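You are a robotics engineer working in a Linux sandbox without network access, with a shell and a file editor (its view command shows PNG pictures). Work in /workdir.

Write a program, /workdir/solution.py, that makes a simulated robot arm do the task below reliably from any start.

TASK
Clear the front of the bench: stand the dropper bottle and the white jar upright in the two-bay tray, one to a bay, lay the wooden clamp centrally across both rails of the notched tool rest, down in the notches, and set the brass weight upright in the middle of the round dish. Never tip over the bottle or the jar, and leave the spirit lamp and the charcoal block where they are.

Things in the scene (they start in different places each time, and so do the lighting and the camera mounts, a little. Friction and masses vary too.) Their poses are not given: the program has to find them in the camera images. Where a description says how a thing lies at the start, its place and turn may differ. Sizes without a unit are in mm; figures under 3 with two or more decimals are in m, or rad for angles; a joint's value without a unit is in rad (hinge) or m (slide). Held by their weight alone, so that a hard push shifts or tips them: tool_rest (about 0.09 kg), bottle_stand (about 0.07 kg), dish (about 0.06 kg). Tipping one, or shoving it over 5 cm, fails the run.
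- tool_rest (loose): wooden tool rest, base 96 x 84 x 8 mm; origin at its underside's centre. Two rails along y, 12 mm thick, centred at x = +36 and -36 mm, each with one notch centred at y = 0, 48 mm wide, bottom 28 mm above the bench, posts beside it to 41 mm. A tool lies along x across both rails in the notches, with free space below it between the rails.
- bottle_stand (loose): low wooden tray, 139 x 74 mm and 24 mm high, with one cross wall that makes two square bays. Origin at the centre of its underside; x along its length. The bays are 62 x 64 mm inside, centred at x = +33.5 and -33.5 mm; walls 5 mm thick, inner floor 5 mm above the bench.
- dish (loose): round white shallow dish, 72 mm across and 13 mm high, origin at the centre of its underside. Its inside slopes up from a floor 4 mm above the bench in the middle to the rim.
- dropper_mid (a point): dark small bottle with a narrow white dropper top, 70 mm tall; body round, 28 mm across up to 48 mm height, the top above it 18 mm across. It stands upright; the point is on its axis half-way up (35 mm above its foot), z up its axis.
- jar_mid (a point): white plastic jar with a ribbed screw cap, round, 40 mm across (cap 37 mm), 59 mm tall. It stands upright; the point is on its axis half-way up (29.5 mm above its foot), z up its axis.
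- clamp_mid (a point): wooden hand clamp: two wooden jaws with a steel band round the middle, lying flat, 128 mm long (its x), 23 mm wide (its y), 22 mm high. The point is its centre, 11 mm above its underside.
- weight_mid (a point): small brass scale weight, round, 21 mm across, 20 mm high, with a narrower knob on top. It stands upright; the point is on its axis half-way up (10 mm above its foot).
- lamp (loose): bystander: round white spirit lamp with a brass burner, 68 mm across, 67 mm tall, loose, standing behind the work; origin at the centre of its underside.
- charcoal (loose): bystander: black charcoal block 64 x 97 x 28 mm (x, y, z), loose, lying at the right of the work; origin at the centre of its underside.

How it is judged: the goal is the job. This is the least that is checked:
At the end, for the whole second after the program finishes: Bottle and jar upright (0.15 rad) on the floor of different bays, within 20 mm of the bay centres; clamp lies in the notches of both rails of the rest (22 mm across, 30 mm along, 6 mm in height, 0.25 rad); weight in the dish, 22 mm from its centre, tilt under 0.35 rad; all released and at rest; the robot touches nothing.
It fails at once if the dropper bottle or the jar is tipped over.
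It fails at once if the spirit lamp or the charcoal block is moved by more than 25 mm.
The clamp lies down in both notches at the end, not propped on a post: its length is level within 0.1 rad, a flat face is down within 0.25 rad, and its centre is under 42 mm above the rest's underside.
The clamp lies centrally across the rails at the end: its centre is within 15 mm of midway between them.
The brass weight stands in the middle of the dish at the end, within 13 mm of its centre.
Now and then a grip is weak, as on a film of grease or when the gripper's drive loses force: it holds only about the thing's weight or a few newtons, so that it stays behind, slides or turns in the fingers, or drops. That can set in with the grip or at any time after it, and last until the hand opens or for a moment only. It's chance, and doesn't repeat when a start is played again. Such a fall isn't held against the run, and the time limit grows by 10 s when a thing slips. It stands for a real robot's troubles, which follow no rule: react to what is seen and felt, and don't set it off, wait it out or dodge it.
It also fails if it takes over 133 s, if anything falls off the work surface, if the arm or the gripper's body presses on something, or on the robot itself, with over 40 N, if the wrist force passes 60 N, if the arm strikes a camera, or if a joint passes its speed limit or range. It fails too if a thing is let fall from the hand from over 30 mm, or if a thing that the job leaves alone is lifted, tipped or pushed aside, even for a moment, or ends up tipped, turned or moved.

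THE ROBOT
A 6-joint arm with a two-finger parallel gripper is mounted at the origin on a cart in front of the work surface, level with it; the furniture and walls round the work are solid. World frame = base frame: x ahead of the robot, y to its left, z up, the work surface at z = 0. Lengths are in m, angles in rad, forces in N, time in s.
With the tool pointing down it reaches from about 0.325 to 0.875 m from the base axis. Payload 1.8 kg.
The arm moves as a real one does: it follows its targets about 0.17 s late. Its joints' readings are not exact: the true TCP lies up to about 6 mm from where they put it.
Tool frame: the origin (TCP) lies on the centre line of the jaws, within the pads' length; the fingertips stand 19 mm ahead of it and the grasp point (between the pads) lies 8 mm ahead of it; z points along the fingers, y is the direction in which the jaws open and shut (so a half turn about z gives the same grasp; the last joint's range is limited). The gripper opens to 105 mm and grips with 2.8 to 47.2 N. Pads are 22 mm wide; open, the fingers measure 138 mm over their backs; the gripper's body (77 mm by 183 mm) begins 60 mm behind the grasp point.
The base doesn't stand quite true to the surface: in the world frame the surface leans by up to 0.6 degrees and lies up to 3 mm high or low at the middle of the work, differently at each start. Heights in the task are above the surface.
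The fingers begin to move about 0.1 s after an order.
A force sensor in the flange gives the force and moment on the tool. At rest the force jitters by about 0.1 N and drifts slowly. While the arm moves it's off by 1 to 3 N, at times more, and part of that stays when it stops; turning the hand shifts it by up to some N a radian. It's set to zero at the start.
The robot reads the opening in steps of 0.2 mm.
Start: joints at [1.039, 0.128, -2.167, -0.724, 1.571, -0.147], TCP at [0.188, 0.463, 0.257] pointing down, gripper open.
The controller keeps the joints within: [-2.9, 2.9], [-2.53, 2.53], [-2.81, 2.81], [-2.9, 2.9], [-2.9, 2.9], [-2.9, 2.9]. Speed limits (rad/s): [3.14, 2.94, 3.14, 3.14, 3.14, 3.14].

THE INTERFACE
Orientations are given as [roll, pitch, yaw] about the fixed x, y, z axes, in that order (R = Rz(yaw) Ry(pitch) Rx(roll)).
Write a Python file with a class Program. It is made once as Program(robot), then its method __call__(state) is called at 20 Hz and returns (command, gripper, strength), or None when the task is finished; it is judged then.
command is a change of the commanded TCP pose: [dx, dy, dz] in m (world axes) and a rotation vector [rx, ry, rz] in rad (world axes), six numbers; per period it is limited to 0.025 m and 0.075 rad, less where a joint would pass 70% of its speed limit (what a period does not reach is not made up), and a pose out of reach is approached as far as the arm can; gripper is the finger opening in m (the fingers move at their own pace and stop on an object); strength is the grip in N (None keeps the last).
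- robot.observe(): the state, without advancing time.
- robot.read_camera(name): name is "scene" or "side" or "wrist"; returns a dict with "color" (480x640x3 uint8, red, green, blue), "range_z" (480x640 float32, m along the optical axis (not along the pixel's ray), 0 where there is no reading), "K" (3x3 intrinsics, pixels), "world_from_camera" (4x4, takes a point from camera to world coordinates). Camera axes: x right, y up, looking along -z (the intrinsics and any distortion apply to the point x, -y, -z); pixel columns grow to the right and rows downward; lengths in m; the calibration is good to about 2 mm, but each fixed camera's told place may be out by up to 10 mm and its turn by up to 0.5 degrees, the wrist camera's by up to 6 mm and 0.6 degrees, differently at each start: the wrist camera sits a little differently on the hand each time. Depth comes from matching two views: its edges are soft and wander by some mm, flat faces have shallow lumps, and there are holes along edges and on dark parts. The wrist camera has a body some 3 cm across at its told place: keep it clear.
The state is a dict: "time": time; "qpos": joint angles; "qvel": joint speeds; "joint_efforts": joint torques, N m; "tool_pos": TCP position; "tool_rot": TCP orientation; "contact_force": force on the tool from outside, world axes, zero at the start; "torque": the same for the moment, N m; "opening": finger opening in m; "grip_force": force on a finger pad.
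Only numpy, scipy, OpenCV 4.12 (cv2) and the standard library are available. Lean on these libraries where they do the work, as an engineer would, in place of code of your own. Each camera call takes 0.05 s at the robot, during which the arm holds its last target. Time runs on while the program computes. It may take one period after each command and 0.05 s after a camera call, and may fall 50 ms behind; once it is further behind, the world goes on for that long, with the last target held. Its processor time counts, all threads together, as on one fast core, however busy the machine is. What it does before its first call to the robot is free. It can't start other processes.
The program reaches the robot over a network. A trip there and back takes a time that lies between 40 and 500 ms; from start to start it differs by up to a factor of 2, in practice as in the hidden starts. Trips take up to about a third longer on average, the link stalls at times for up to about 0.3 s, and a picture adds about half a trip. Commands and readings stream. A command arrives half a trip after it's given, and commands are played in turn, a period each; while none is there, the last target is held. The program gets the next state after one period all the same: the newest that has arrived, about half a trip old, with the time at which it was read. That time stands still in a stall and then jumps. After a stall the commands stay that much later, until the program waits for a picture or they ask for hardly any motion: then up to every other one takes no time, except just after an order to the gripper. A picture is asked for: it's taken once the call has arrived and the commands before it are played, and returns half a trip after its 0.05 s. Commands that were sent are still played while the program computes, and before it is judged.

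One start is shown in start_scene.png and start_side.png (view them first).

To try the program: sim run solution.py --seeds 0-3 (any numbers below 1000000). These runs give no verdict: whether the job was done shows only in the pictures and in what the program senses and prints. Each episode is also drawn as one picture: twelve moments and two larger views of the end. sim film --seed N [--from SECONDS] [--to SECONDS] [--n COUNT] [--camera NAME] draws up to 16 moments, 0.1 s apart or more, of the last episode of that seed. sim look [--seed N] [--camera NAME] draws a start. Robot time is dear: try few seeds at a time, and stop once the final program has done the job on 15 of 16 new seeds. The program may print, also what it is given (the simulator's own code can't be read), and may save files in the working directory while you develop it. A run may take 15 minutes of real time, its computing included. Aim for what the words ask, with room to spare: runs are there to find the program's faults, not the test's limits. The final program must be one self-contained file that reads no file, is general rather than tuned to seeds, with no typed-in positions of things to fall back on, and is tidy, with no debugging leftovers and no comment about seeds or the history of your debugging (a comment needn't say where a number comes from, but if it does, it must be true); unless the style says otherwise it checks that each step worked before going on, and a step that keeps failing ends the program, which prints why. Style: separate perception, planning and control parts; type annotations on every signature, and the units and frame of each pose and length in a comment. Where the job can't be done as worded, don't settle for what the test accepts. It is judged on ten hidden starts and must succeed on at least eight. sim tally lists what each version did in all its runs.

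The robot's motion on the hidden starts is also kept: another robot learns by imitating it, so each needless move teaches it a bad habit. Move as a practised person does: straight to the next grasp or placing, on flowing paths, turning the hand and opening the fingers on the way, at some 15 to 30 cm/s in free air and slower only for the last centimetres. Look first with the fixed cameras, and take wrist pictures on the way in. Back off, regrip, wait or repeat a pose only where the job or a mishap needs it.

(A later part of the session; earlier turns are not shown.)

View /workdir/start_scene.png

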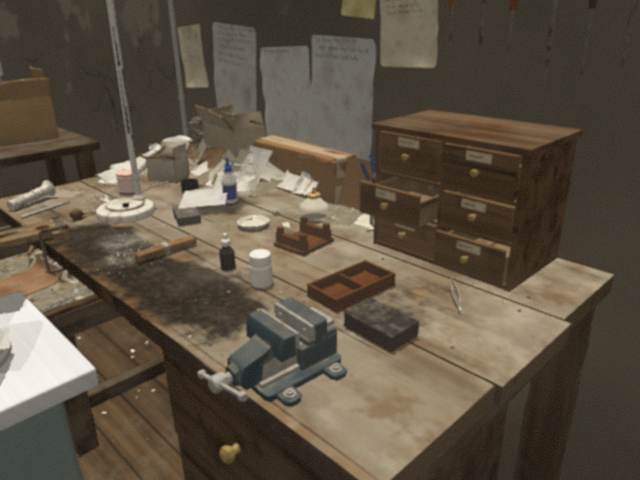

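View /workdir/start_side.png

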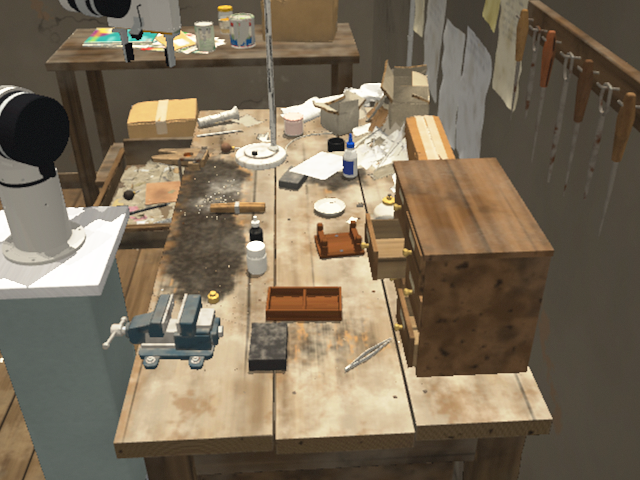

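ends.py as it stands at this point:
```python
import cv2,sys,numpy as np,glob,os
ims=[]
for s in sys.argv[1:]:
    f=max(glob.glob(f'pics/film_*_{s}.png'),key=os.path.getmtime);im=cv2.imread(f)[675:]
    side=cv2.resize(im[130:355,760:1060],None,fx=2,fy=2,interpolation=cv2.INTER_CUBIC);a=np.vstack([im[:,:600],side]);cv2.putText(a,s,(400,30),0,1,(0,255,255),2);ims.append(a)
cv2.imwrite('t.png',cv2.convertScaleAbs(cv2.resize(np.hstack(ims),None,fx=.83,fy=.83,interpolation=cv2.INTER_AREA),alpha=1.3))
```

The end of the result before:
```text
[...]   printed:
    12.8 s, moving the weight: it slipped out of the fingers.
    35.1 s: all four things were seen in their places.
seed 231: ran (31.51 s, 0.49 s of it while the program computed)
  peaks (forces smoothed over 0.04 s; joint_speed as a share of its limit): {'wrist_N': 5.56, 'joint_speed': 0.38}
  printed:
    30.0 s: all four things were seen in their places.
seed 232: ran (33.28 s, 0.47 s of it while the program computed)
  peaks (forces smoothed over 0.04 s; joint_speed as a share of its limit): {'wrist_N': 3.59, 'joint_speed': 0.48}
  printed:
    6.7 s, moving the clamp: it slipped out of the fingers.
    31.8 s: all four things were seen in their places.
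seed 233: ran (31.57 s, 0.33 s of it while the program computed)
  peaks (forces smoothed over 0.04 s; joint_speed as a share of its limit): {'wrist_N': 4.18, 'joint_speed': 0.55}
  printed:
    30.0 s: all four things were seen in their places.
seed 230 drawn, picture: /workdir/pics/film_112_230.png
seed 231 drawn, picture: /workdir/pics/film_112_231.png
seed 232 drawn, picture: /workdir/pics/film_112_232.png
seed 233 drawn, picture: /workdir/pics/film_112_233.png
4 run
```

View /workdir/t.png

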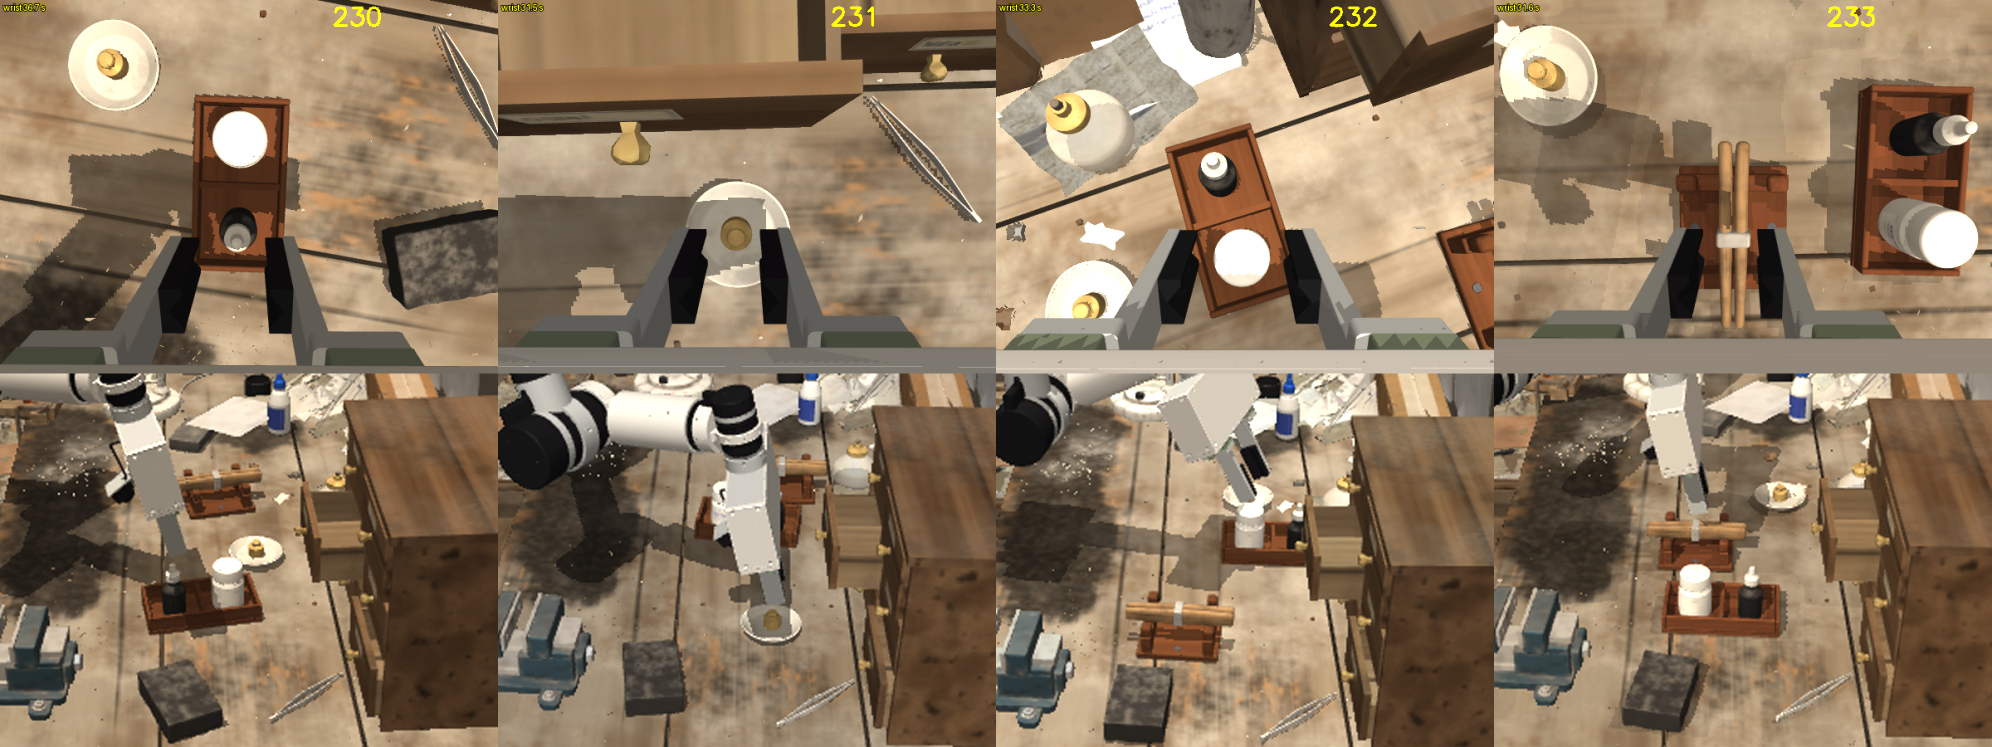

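```bash
cd /workdir; sim film --seed 230 --from 10.5 --to 22.5 --n 16 --camera wrist; sim run solution.py --seeds 234-237; python3 ends.py 234 235 236 237
```

View /workdir/pics/part_5_230.png

View /workdir/t.png

```text
picture: /workdir/pics/part_5_230.png
seed 234: ran (28.97 s, 0.5 s of it while the program computed)
  peaks (forces smoothed over 0.04 s; joint_speed as a share of its limit): {'wrist_N': 5.11, 'joint_speed': 0.41}
  printed:
    27.5 s: all four things were seen in their places.
seed 235: ran (29.29 s, 0.34 s of it while the program computed)
  peaks (forces smoothed over 0.04 s; joint_speed as a share of its limit): {'wrist_N': 5.06, 'joint_speed': 0.49}
  printed:
    27.8 s: all four things were seen in their places.
seed 236: ran (31.87 s, 0.32 s of it while the program computed)
  peaks (forces smoothed over 0.04 s; joint_speed as a share of its limit): {'wrist_N': 5.47, 'joint_speed': 0.51}
  printed:
    30.4 s: all four things were seen in their places.
seed 237: ran (27.87 s, 0.4 s of it while the program computed)
  peaks (forces smoothed over 0.04 s; joint_speed as a share of its limit): {'wrist_N': 4.28, 'joint_speed': 0.44}
  printed:
    26.5 s: all four things were seen in their places.
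seed 234 drawn, picture: /workdir/pics/film_116_234.png
seed 235 drawn, picture: /workdir/pics/film_116_235.png
seed 236 drawn, picture: /workdir/pics/film_116_236.png
seed 237 drawn, picture: /workdir/pics/film_116_237.png
4 run
```

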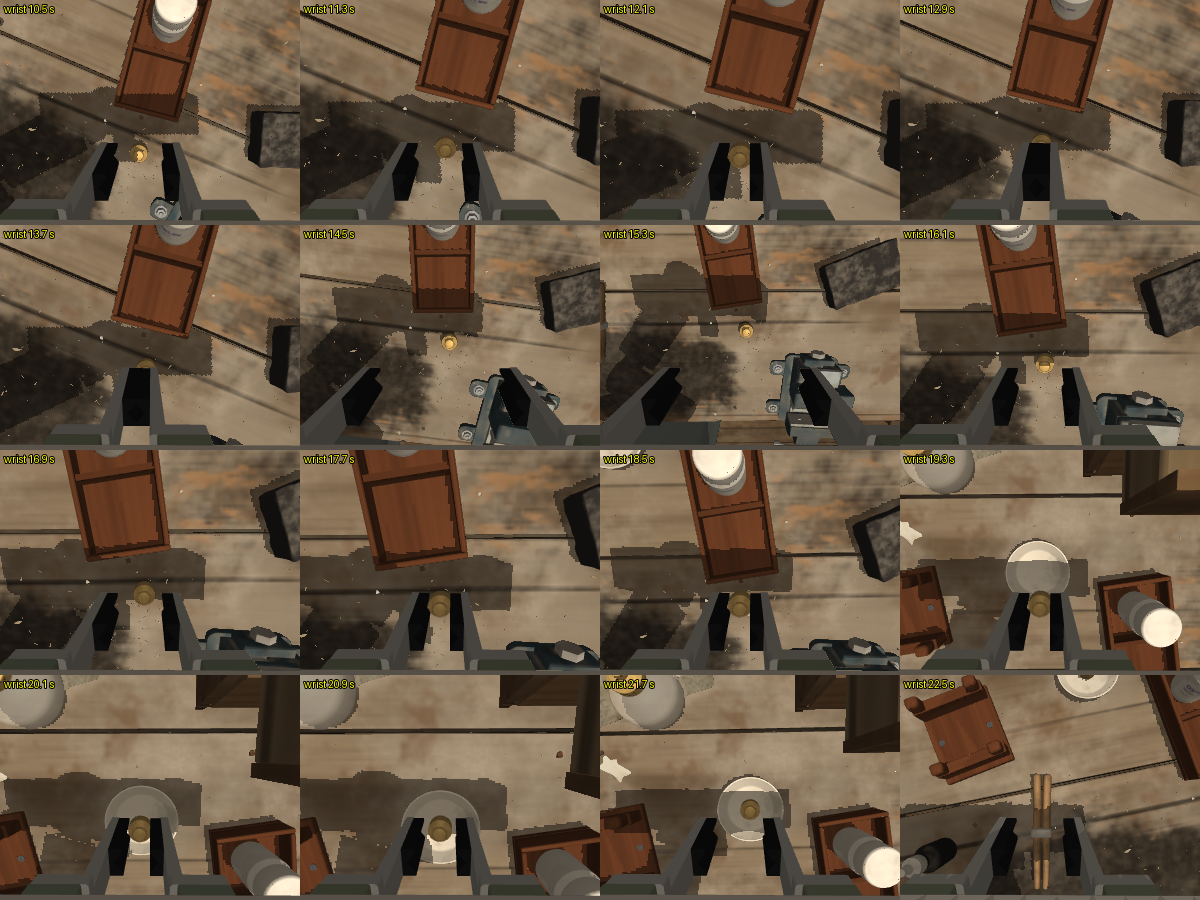

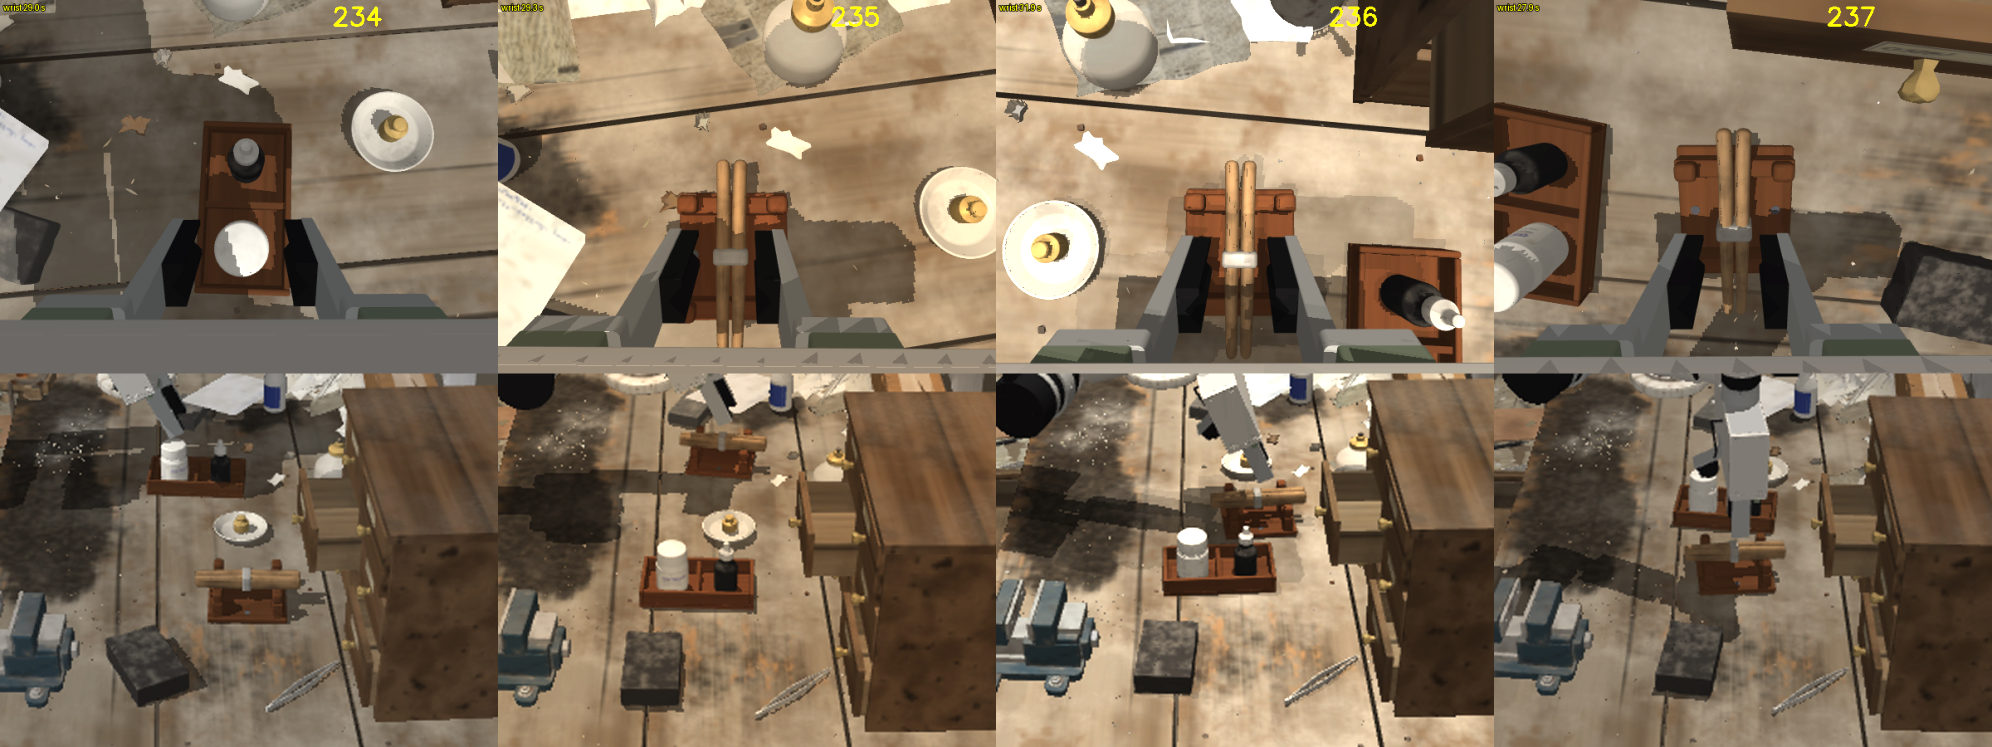

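```bash
cd /workdir; sim run solution.py --seeds 238-241; python3 ends.py 238 239 240 241
```

View /workdir/t.png

```text
seed 238: ran (30.73 s, 0.36 s of it while the program computed)
  peaks (forces smoothed over 0.04 s; joint_speed as a share of its limit): {'wrist_N': 5.11, 'joint_speed': 0.42}
  printed:
    29.2 s: all four things were seen in their places.
seed 239: ran (33.97 s, 0.55 s of it while the program computed)
  peaks (forces smoothed over 0.04 s; joint_speed as a share of its limit): {'wrist_N': 3.7, 'joint_speed': 0.51}
  printed:
    6.3 s, moving the bottle: it slipped out of the fingers.
    32.5 s: all four things were seen in their places.
seed 240: ran (28.95 s, 0.46 s of it while the program computed)
  peaks (forces smoothed over 0.04 s; joint_speed as a share of its limit): {'wrist_N': 5.98, 'joint_speed': 0.57}
  printed:
    27.5 s: all four things were seen in their places.
seed 241: ran (28.09 s, 0.47 s of it while the program computed)
  peaks (forces smoothed over 0.04 s; joint_speed as a share of its limit): {'wrist_N': 3.63, 'joint_speed': 0.49}
  printed:
    26.6 s: all four things were seen in their places.
seed 238 drawn, picture: /workdir/pics/film_120_238.png
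seed 239 drawn, picture: /workdir/pics/film_120_239.png
seed 240 drawn, picture: /workdir/pics/film_120_240.png
seed 241 drawn, picture: /workdir/pics/film_120_241.png
4 run
```

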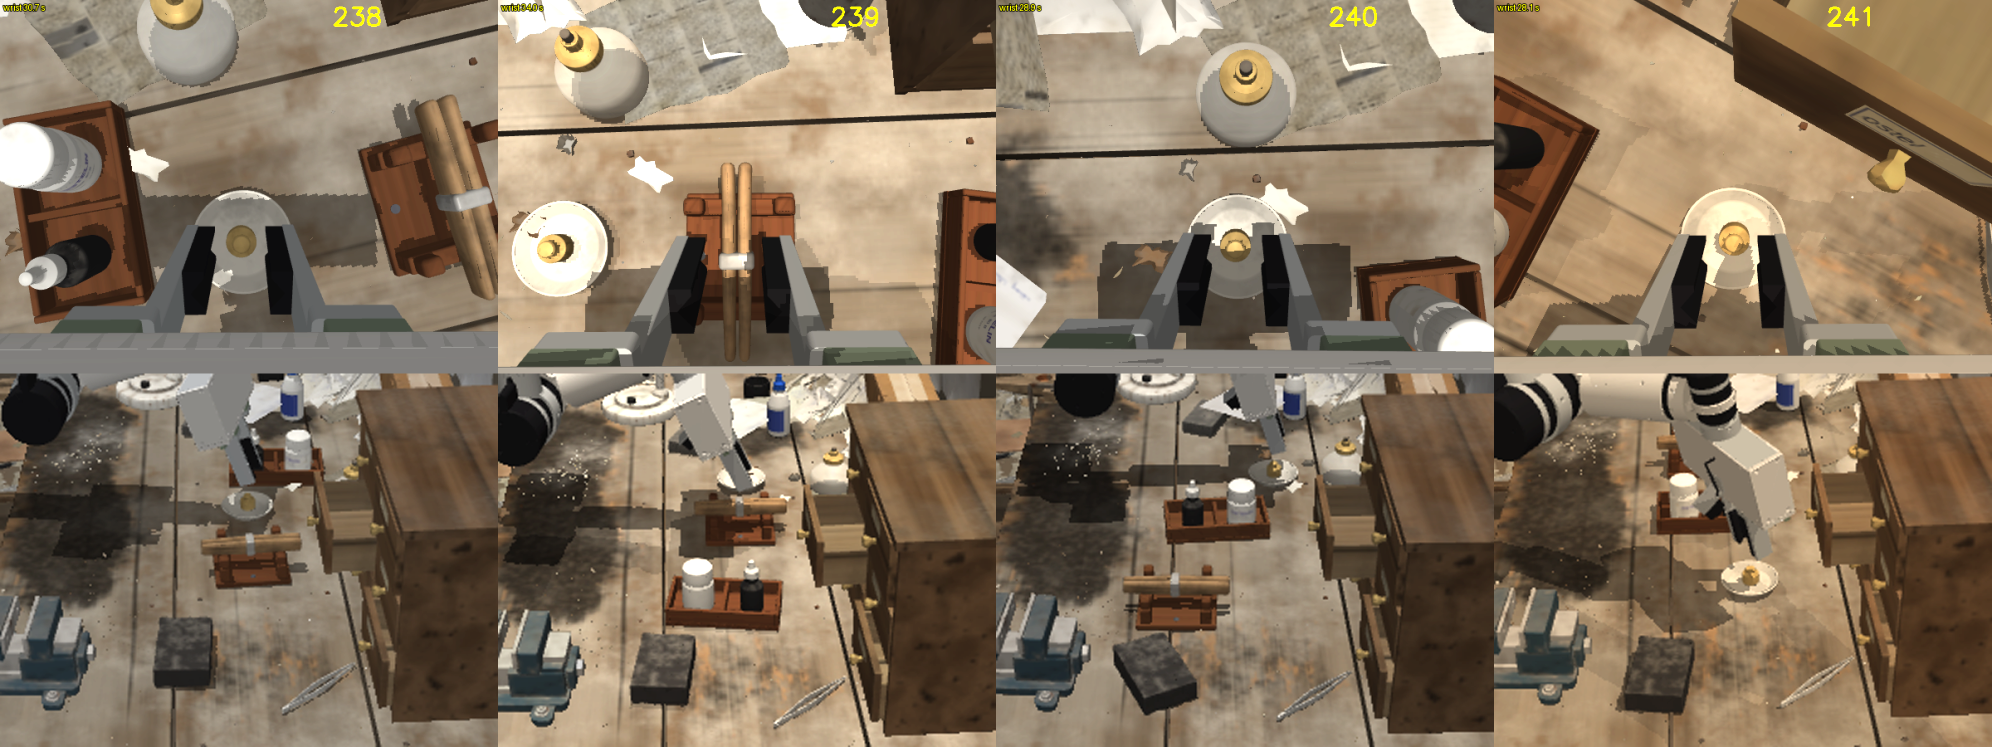

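```bash
cd /workdir; sim run solution.py --seeds 242-245; python3 ends.py 242 243 244 245; sim tally | tail -14; md5sum solution.py
```

View /workdir/t.png

```text
seed 242: ran (30.29 s, 0.38 s of it while the program computed)
  peaks (forces smoothed over 0.04 s; joint_speed as a share of its limit): {'wrist_N': 4.04, 'joint_speed': 0.54}
  printed:
    28.8 s: all four things were seen in their places.
seed 243: ran (30.6 s, 0.39 s of it while the program computed)
  peaks (forces smoothed over 0.04 s; joint_speed as a share of its limit): {'wrist_N': 4.47, 'joint_speed': 0.49}
  printed:
    29.2 s: all four things were seen in their places.
seed 244: ran (29.01 s, 0.38 s of it while the program computed)
  peaks (forces smoothed over 0.04 s; joint_speed as a share of its limit): {'wrist_N': 4.57, 'joint_speed': 0.57}
  printed:
    27.5 s: all four things were seen in their places.
seed 245: ran (29.68 s, 0.38 s of it while the program computed)
  peaks (forces smoothed over 0.04 s; joint_speed as a share of its limit): {'wrist_N': 4.42, 'joint_speed': 0.54}
  printed:
    28.2 s: all four things were seen in their places.
seed 242 drawn, picture: /workdir/pics/film_124_242.png
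seed 243 drawn, picture: /workdir/pics/film_124_243.png
seed 244 drawn, picture: /workdir/pics/film_124_244.png
seed 245 drawn, picture: /workdir/pics/film_124_245.png
4 run
versions 1-16: 82 runs
version 17, dev.py: 1 runs, on seeds 13; peak wrist force 4 N, highest fall 10 mm, largest shift of a thing to be left alone 0 mm
version 18, dev.py: 1 runs, on seeds 14; peak wrist force 34 N, highest fall 35 mm, largest shift of a thing to be left alone 0 mm
version 19, dev.py: 1 runs, on seeds 14; peak wrist force 5 N, highest fall 8 mm, largest shift of a thing to be left alone 0 mm
version 20, dev.py: 1 runs, on seeds 14; peak wrist force 5 N, highest fall 14 mm, largest shift of a thing to be left alone 0 mm
version 21, dev.py: 1 runs, on seeds 13; peak wrist force 17 N, highest fall 10 mm, largest shift of a thing to be left alone 0 mm
version 22, dev.py: 1 runs, on seeds 13; peak wrist force 4 N, highest fall 12 mm, largest shift of a thing to be left alone 0 mm
version 23, dev.py: 1 runs, on seeds 13; peak wrist force 19 N, highest fall 15 mm, largest shift of a thing to be left alone 0 mm
version 24, solution.py: 4 runs, on seeds 200-203; peak wrist force 6 N, highest fall 1 mm, largest shift of a thing to be left alone 0 mm
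version 25, dev.py: 2 runs, on seeds 201,203; peak wrist force 7 N, highest fall 1 mm, largest shift of a thing to be left alone 0 mm
version 26, solution.py: 12 runs, on seeds 210-221; peak wrist force 7 N, highest fall 1 mm, largest shift of a thing to be left alone 0 mm
version 27, dev.py: 1 runs, on seeds 220; peak wrist force 5 N, highest fall 1 mm, largest shift of a thing to be left alone 0 mm
version 28, solution.py as it stands: 16 runs, on seeds 230-245; peak wrist force 19 N, highest fall 1 mm, largest shift of a thing to be left alone 0 mm
c804c170f2830008455bbb99d3c13786  solution.py
```

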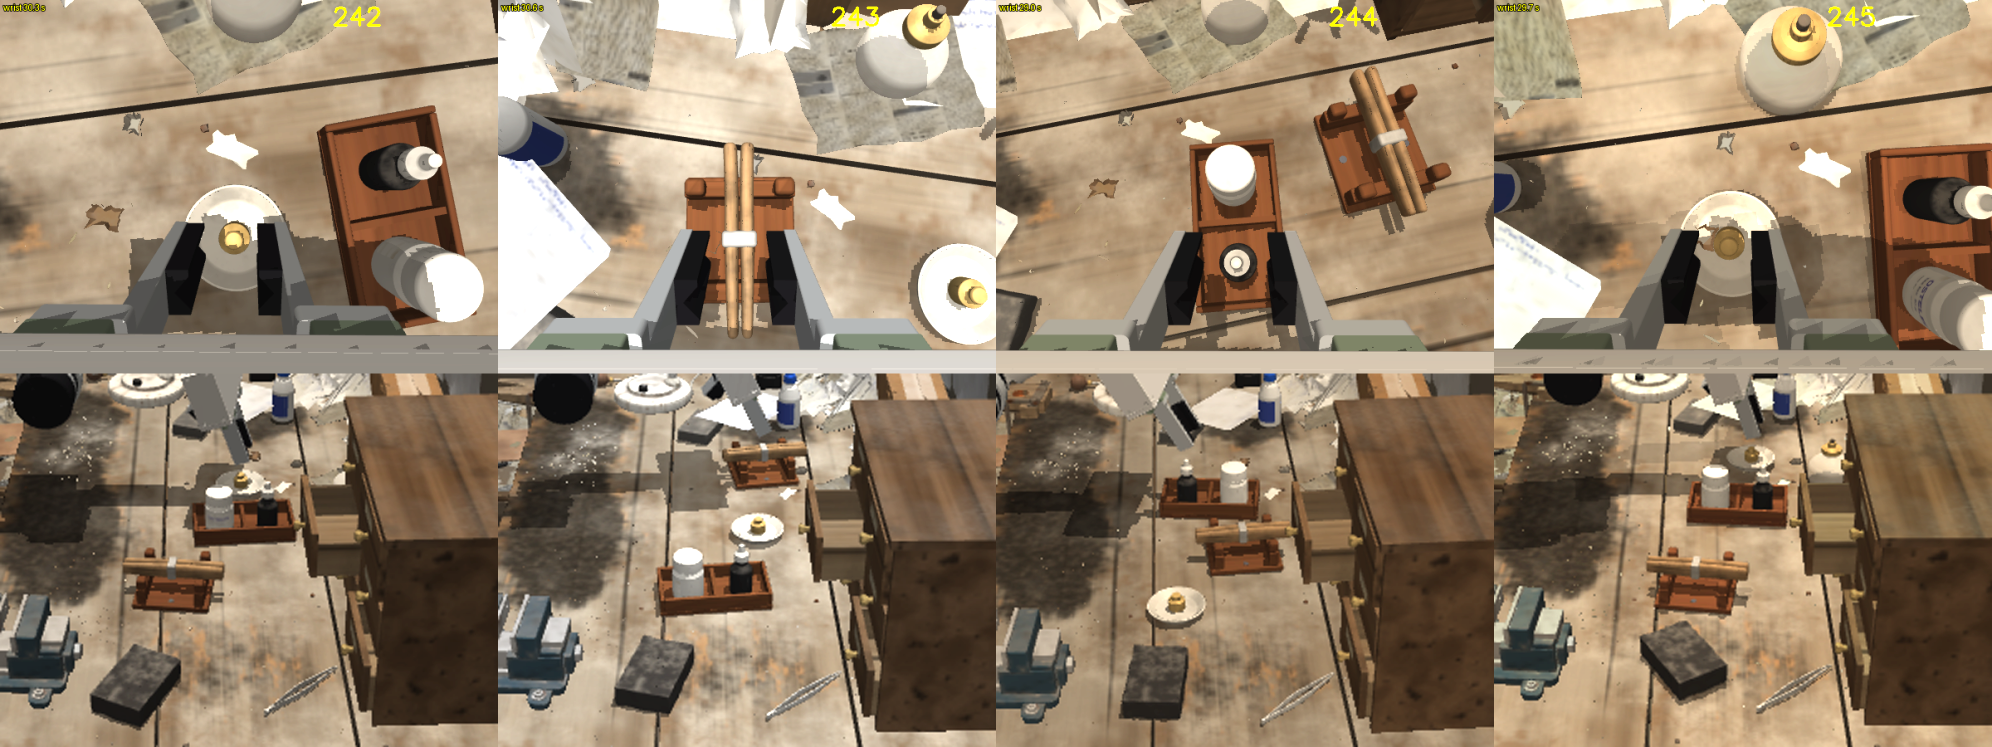

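```bash
cd /workdir; for s in "231 25 28" "237 21.5 24.5" "241 21.5 24.5"; do set -- $s; sim film --seed $1 --from $2 --to $3 --n 4 --camera side; done; python3 - <<'E'
import cv2,glob,os,numpy as np
ims=[cv2.imread(max(glob.glob(f'/workdir/pics/part_*_{s}.png'),key=os.path.getmtime)) for s in (231,237,241)];print([i.shape for i in ims])
rows=[]
for s,im in zip((231,237,241),ims):
    f=cv2.imread(max(glob.glob(f'/workdir/pics/film_*_{s}.png'),key=os.path.getmtime))[450:675,900:]
    w=1200;im=cv2.resize(im,(w,im.shape[0]*w//im.shape[1]));t=[im[y:y+225,x:x+300] for y in range(0,im.shape[0]-224,225) for x in range(0,w,300)][:4]
    rows.append(np.hstack([cv2.resize(a[55:175,80:210],None,fx=3,fy=3,interpolation=cv2.INTER_CUBIC) for a in t+[f]]))
cv2.imwrite('/workdir/t.png',cv2.convertScaleAbs(np.vstack(rows),alpha=1.4))
E
grep -nE "open\(|pickle|seed|debug" solution.py
```

View /workdir/t.png

```text
picture: /workdir/pics/part_6_231.png
picture: /workdir/pics/part_7_237.png
picture: /workdir/pics/part_8_241.png
[(900, 1200, 3), (900, 1200, 3), (900, 1200, 3)]
```

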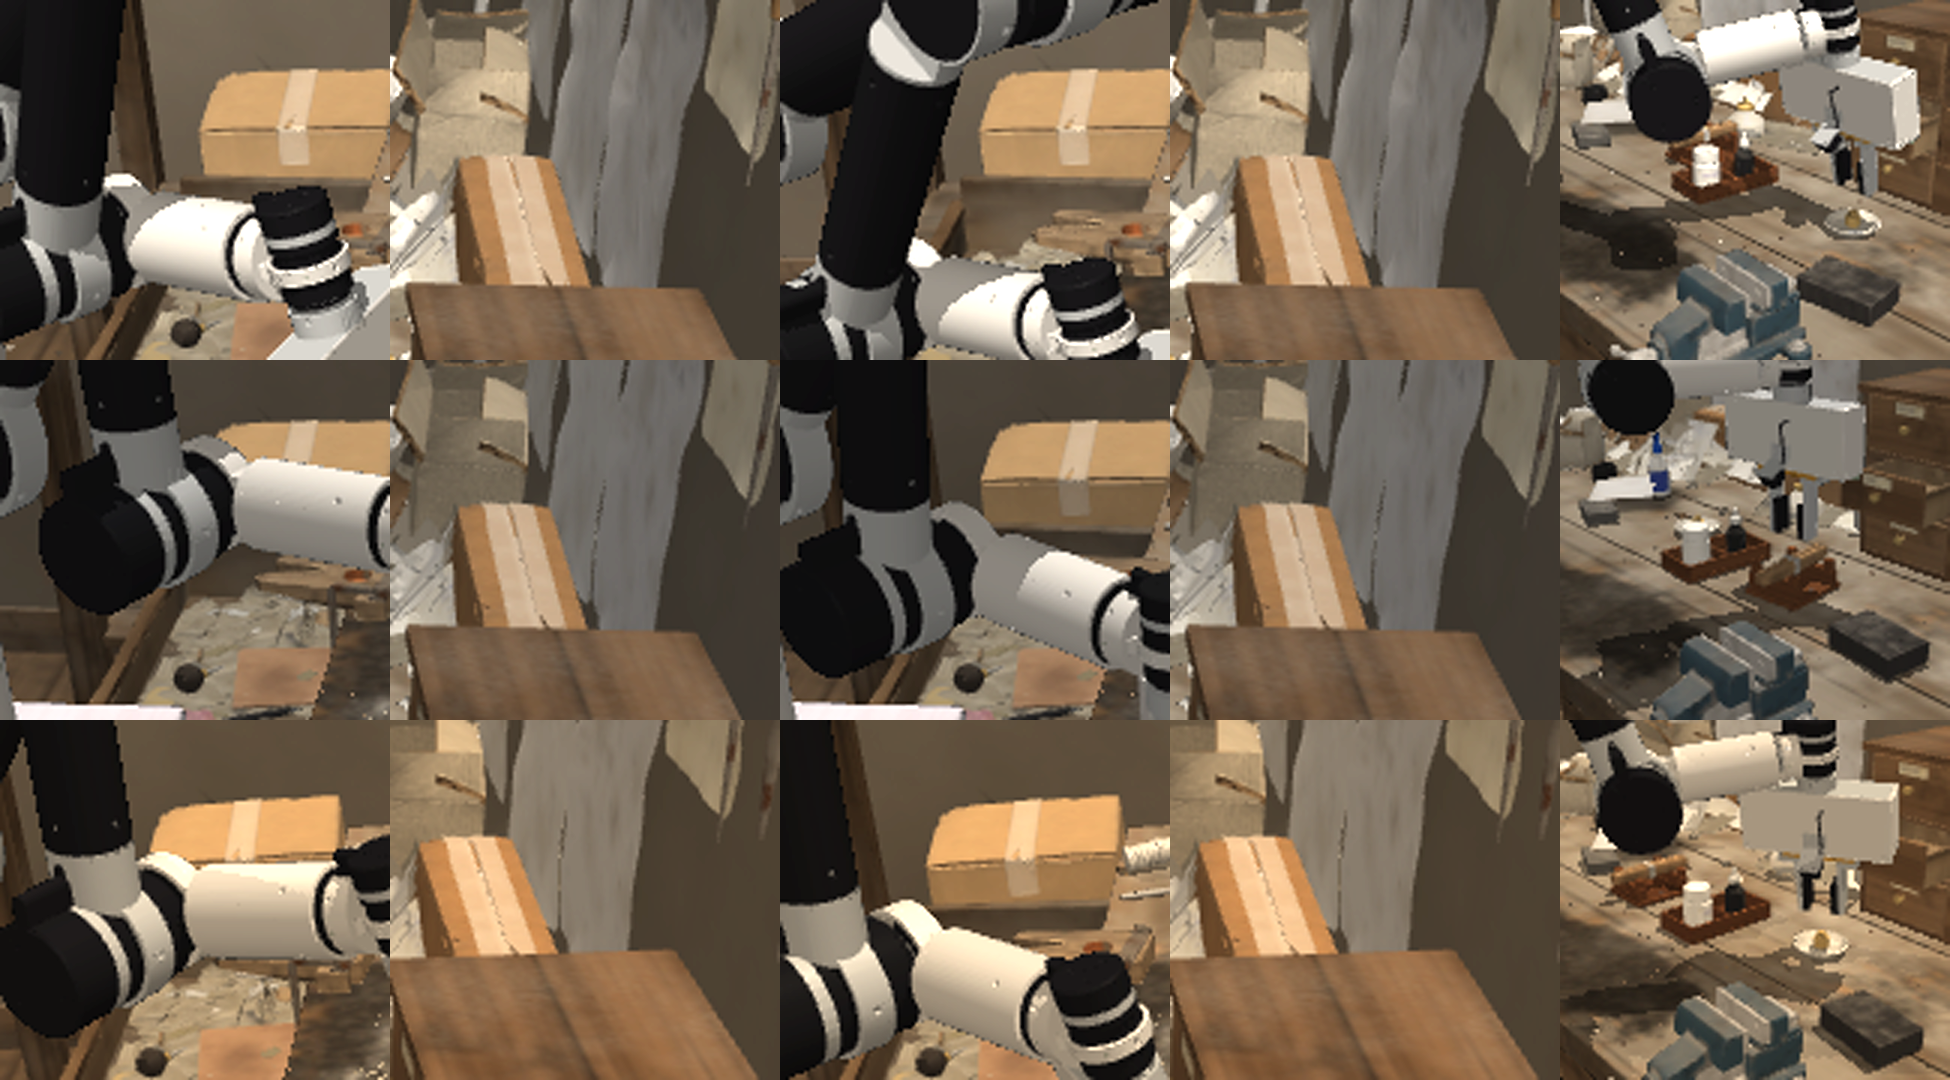

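View /workdir/pics/part_7_237.png

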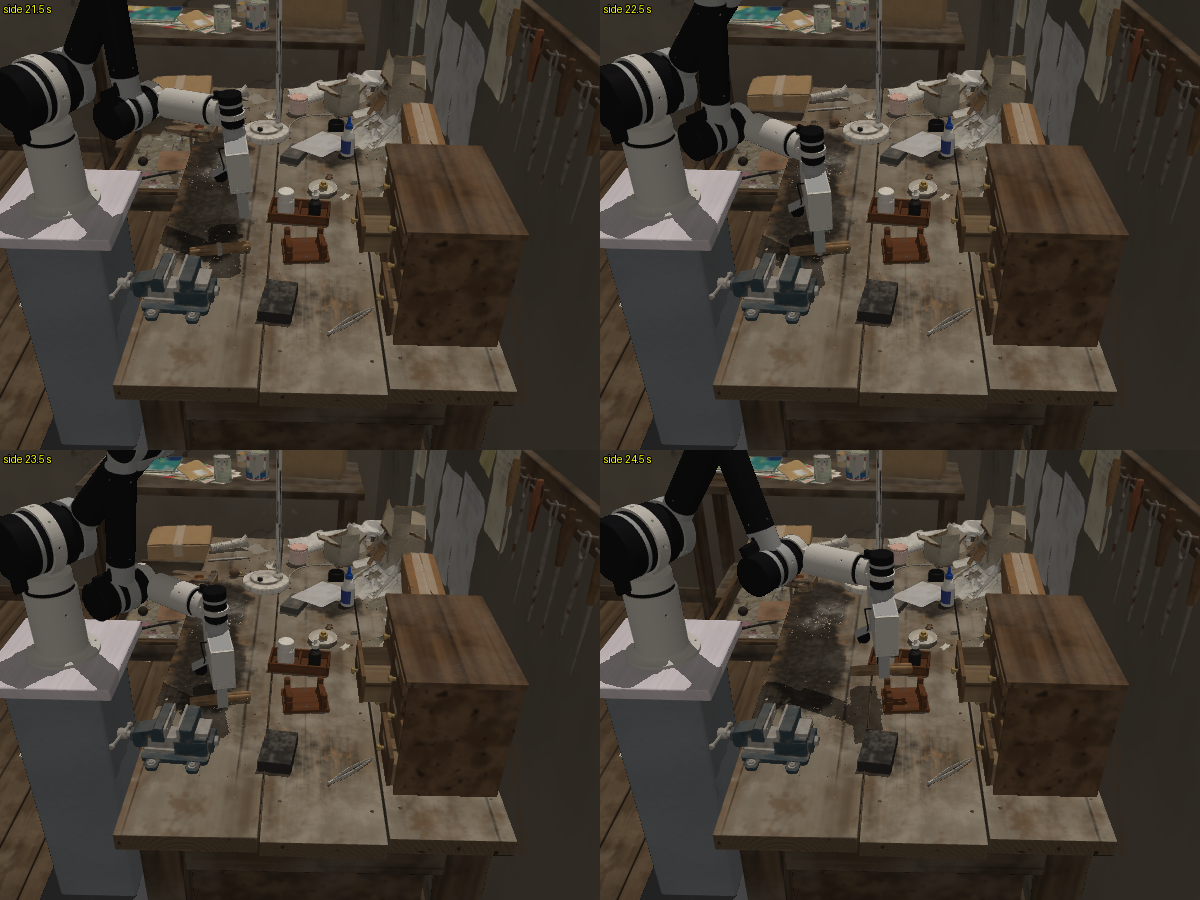

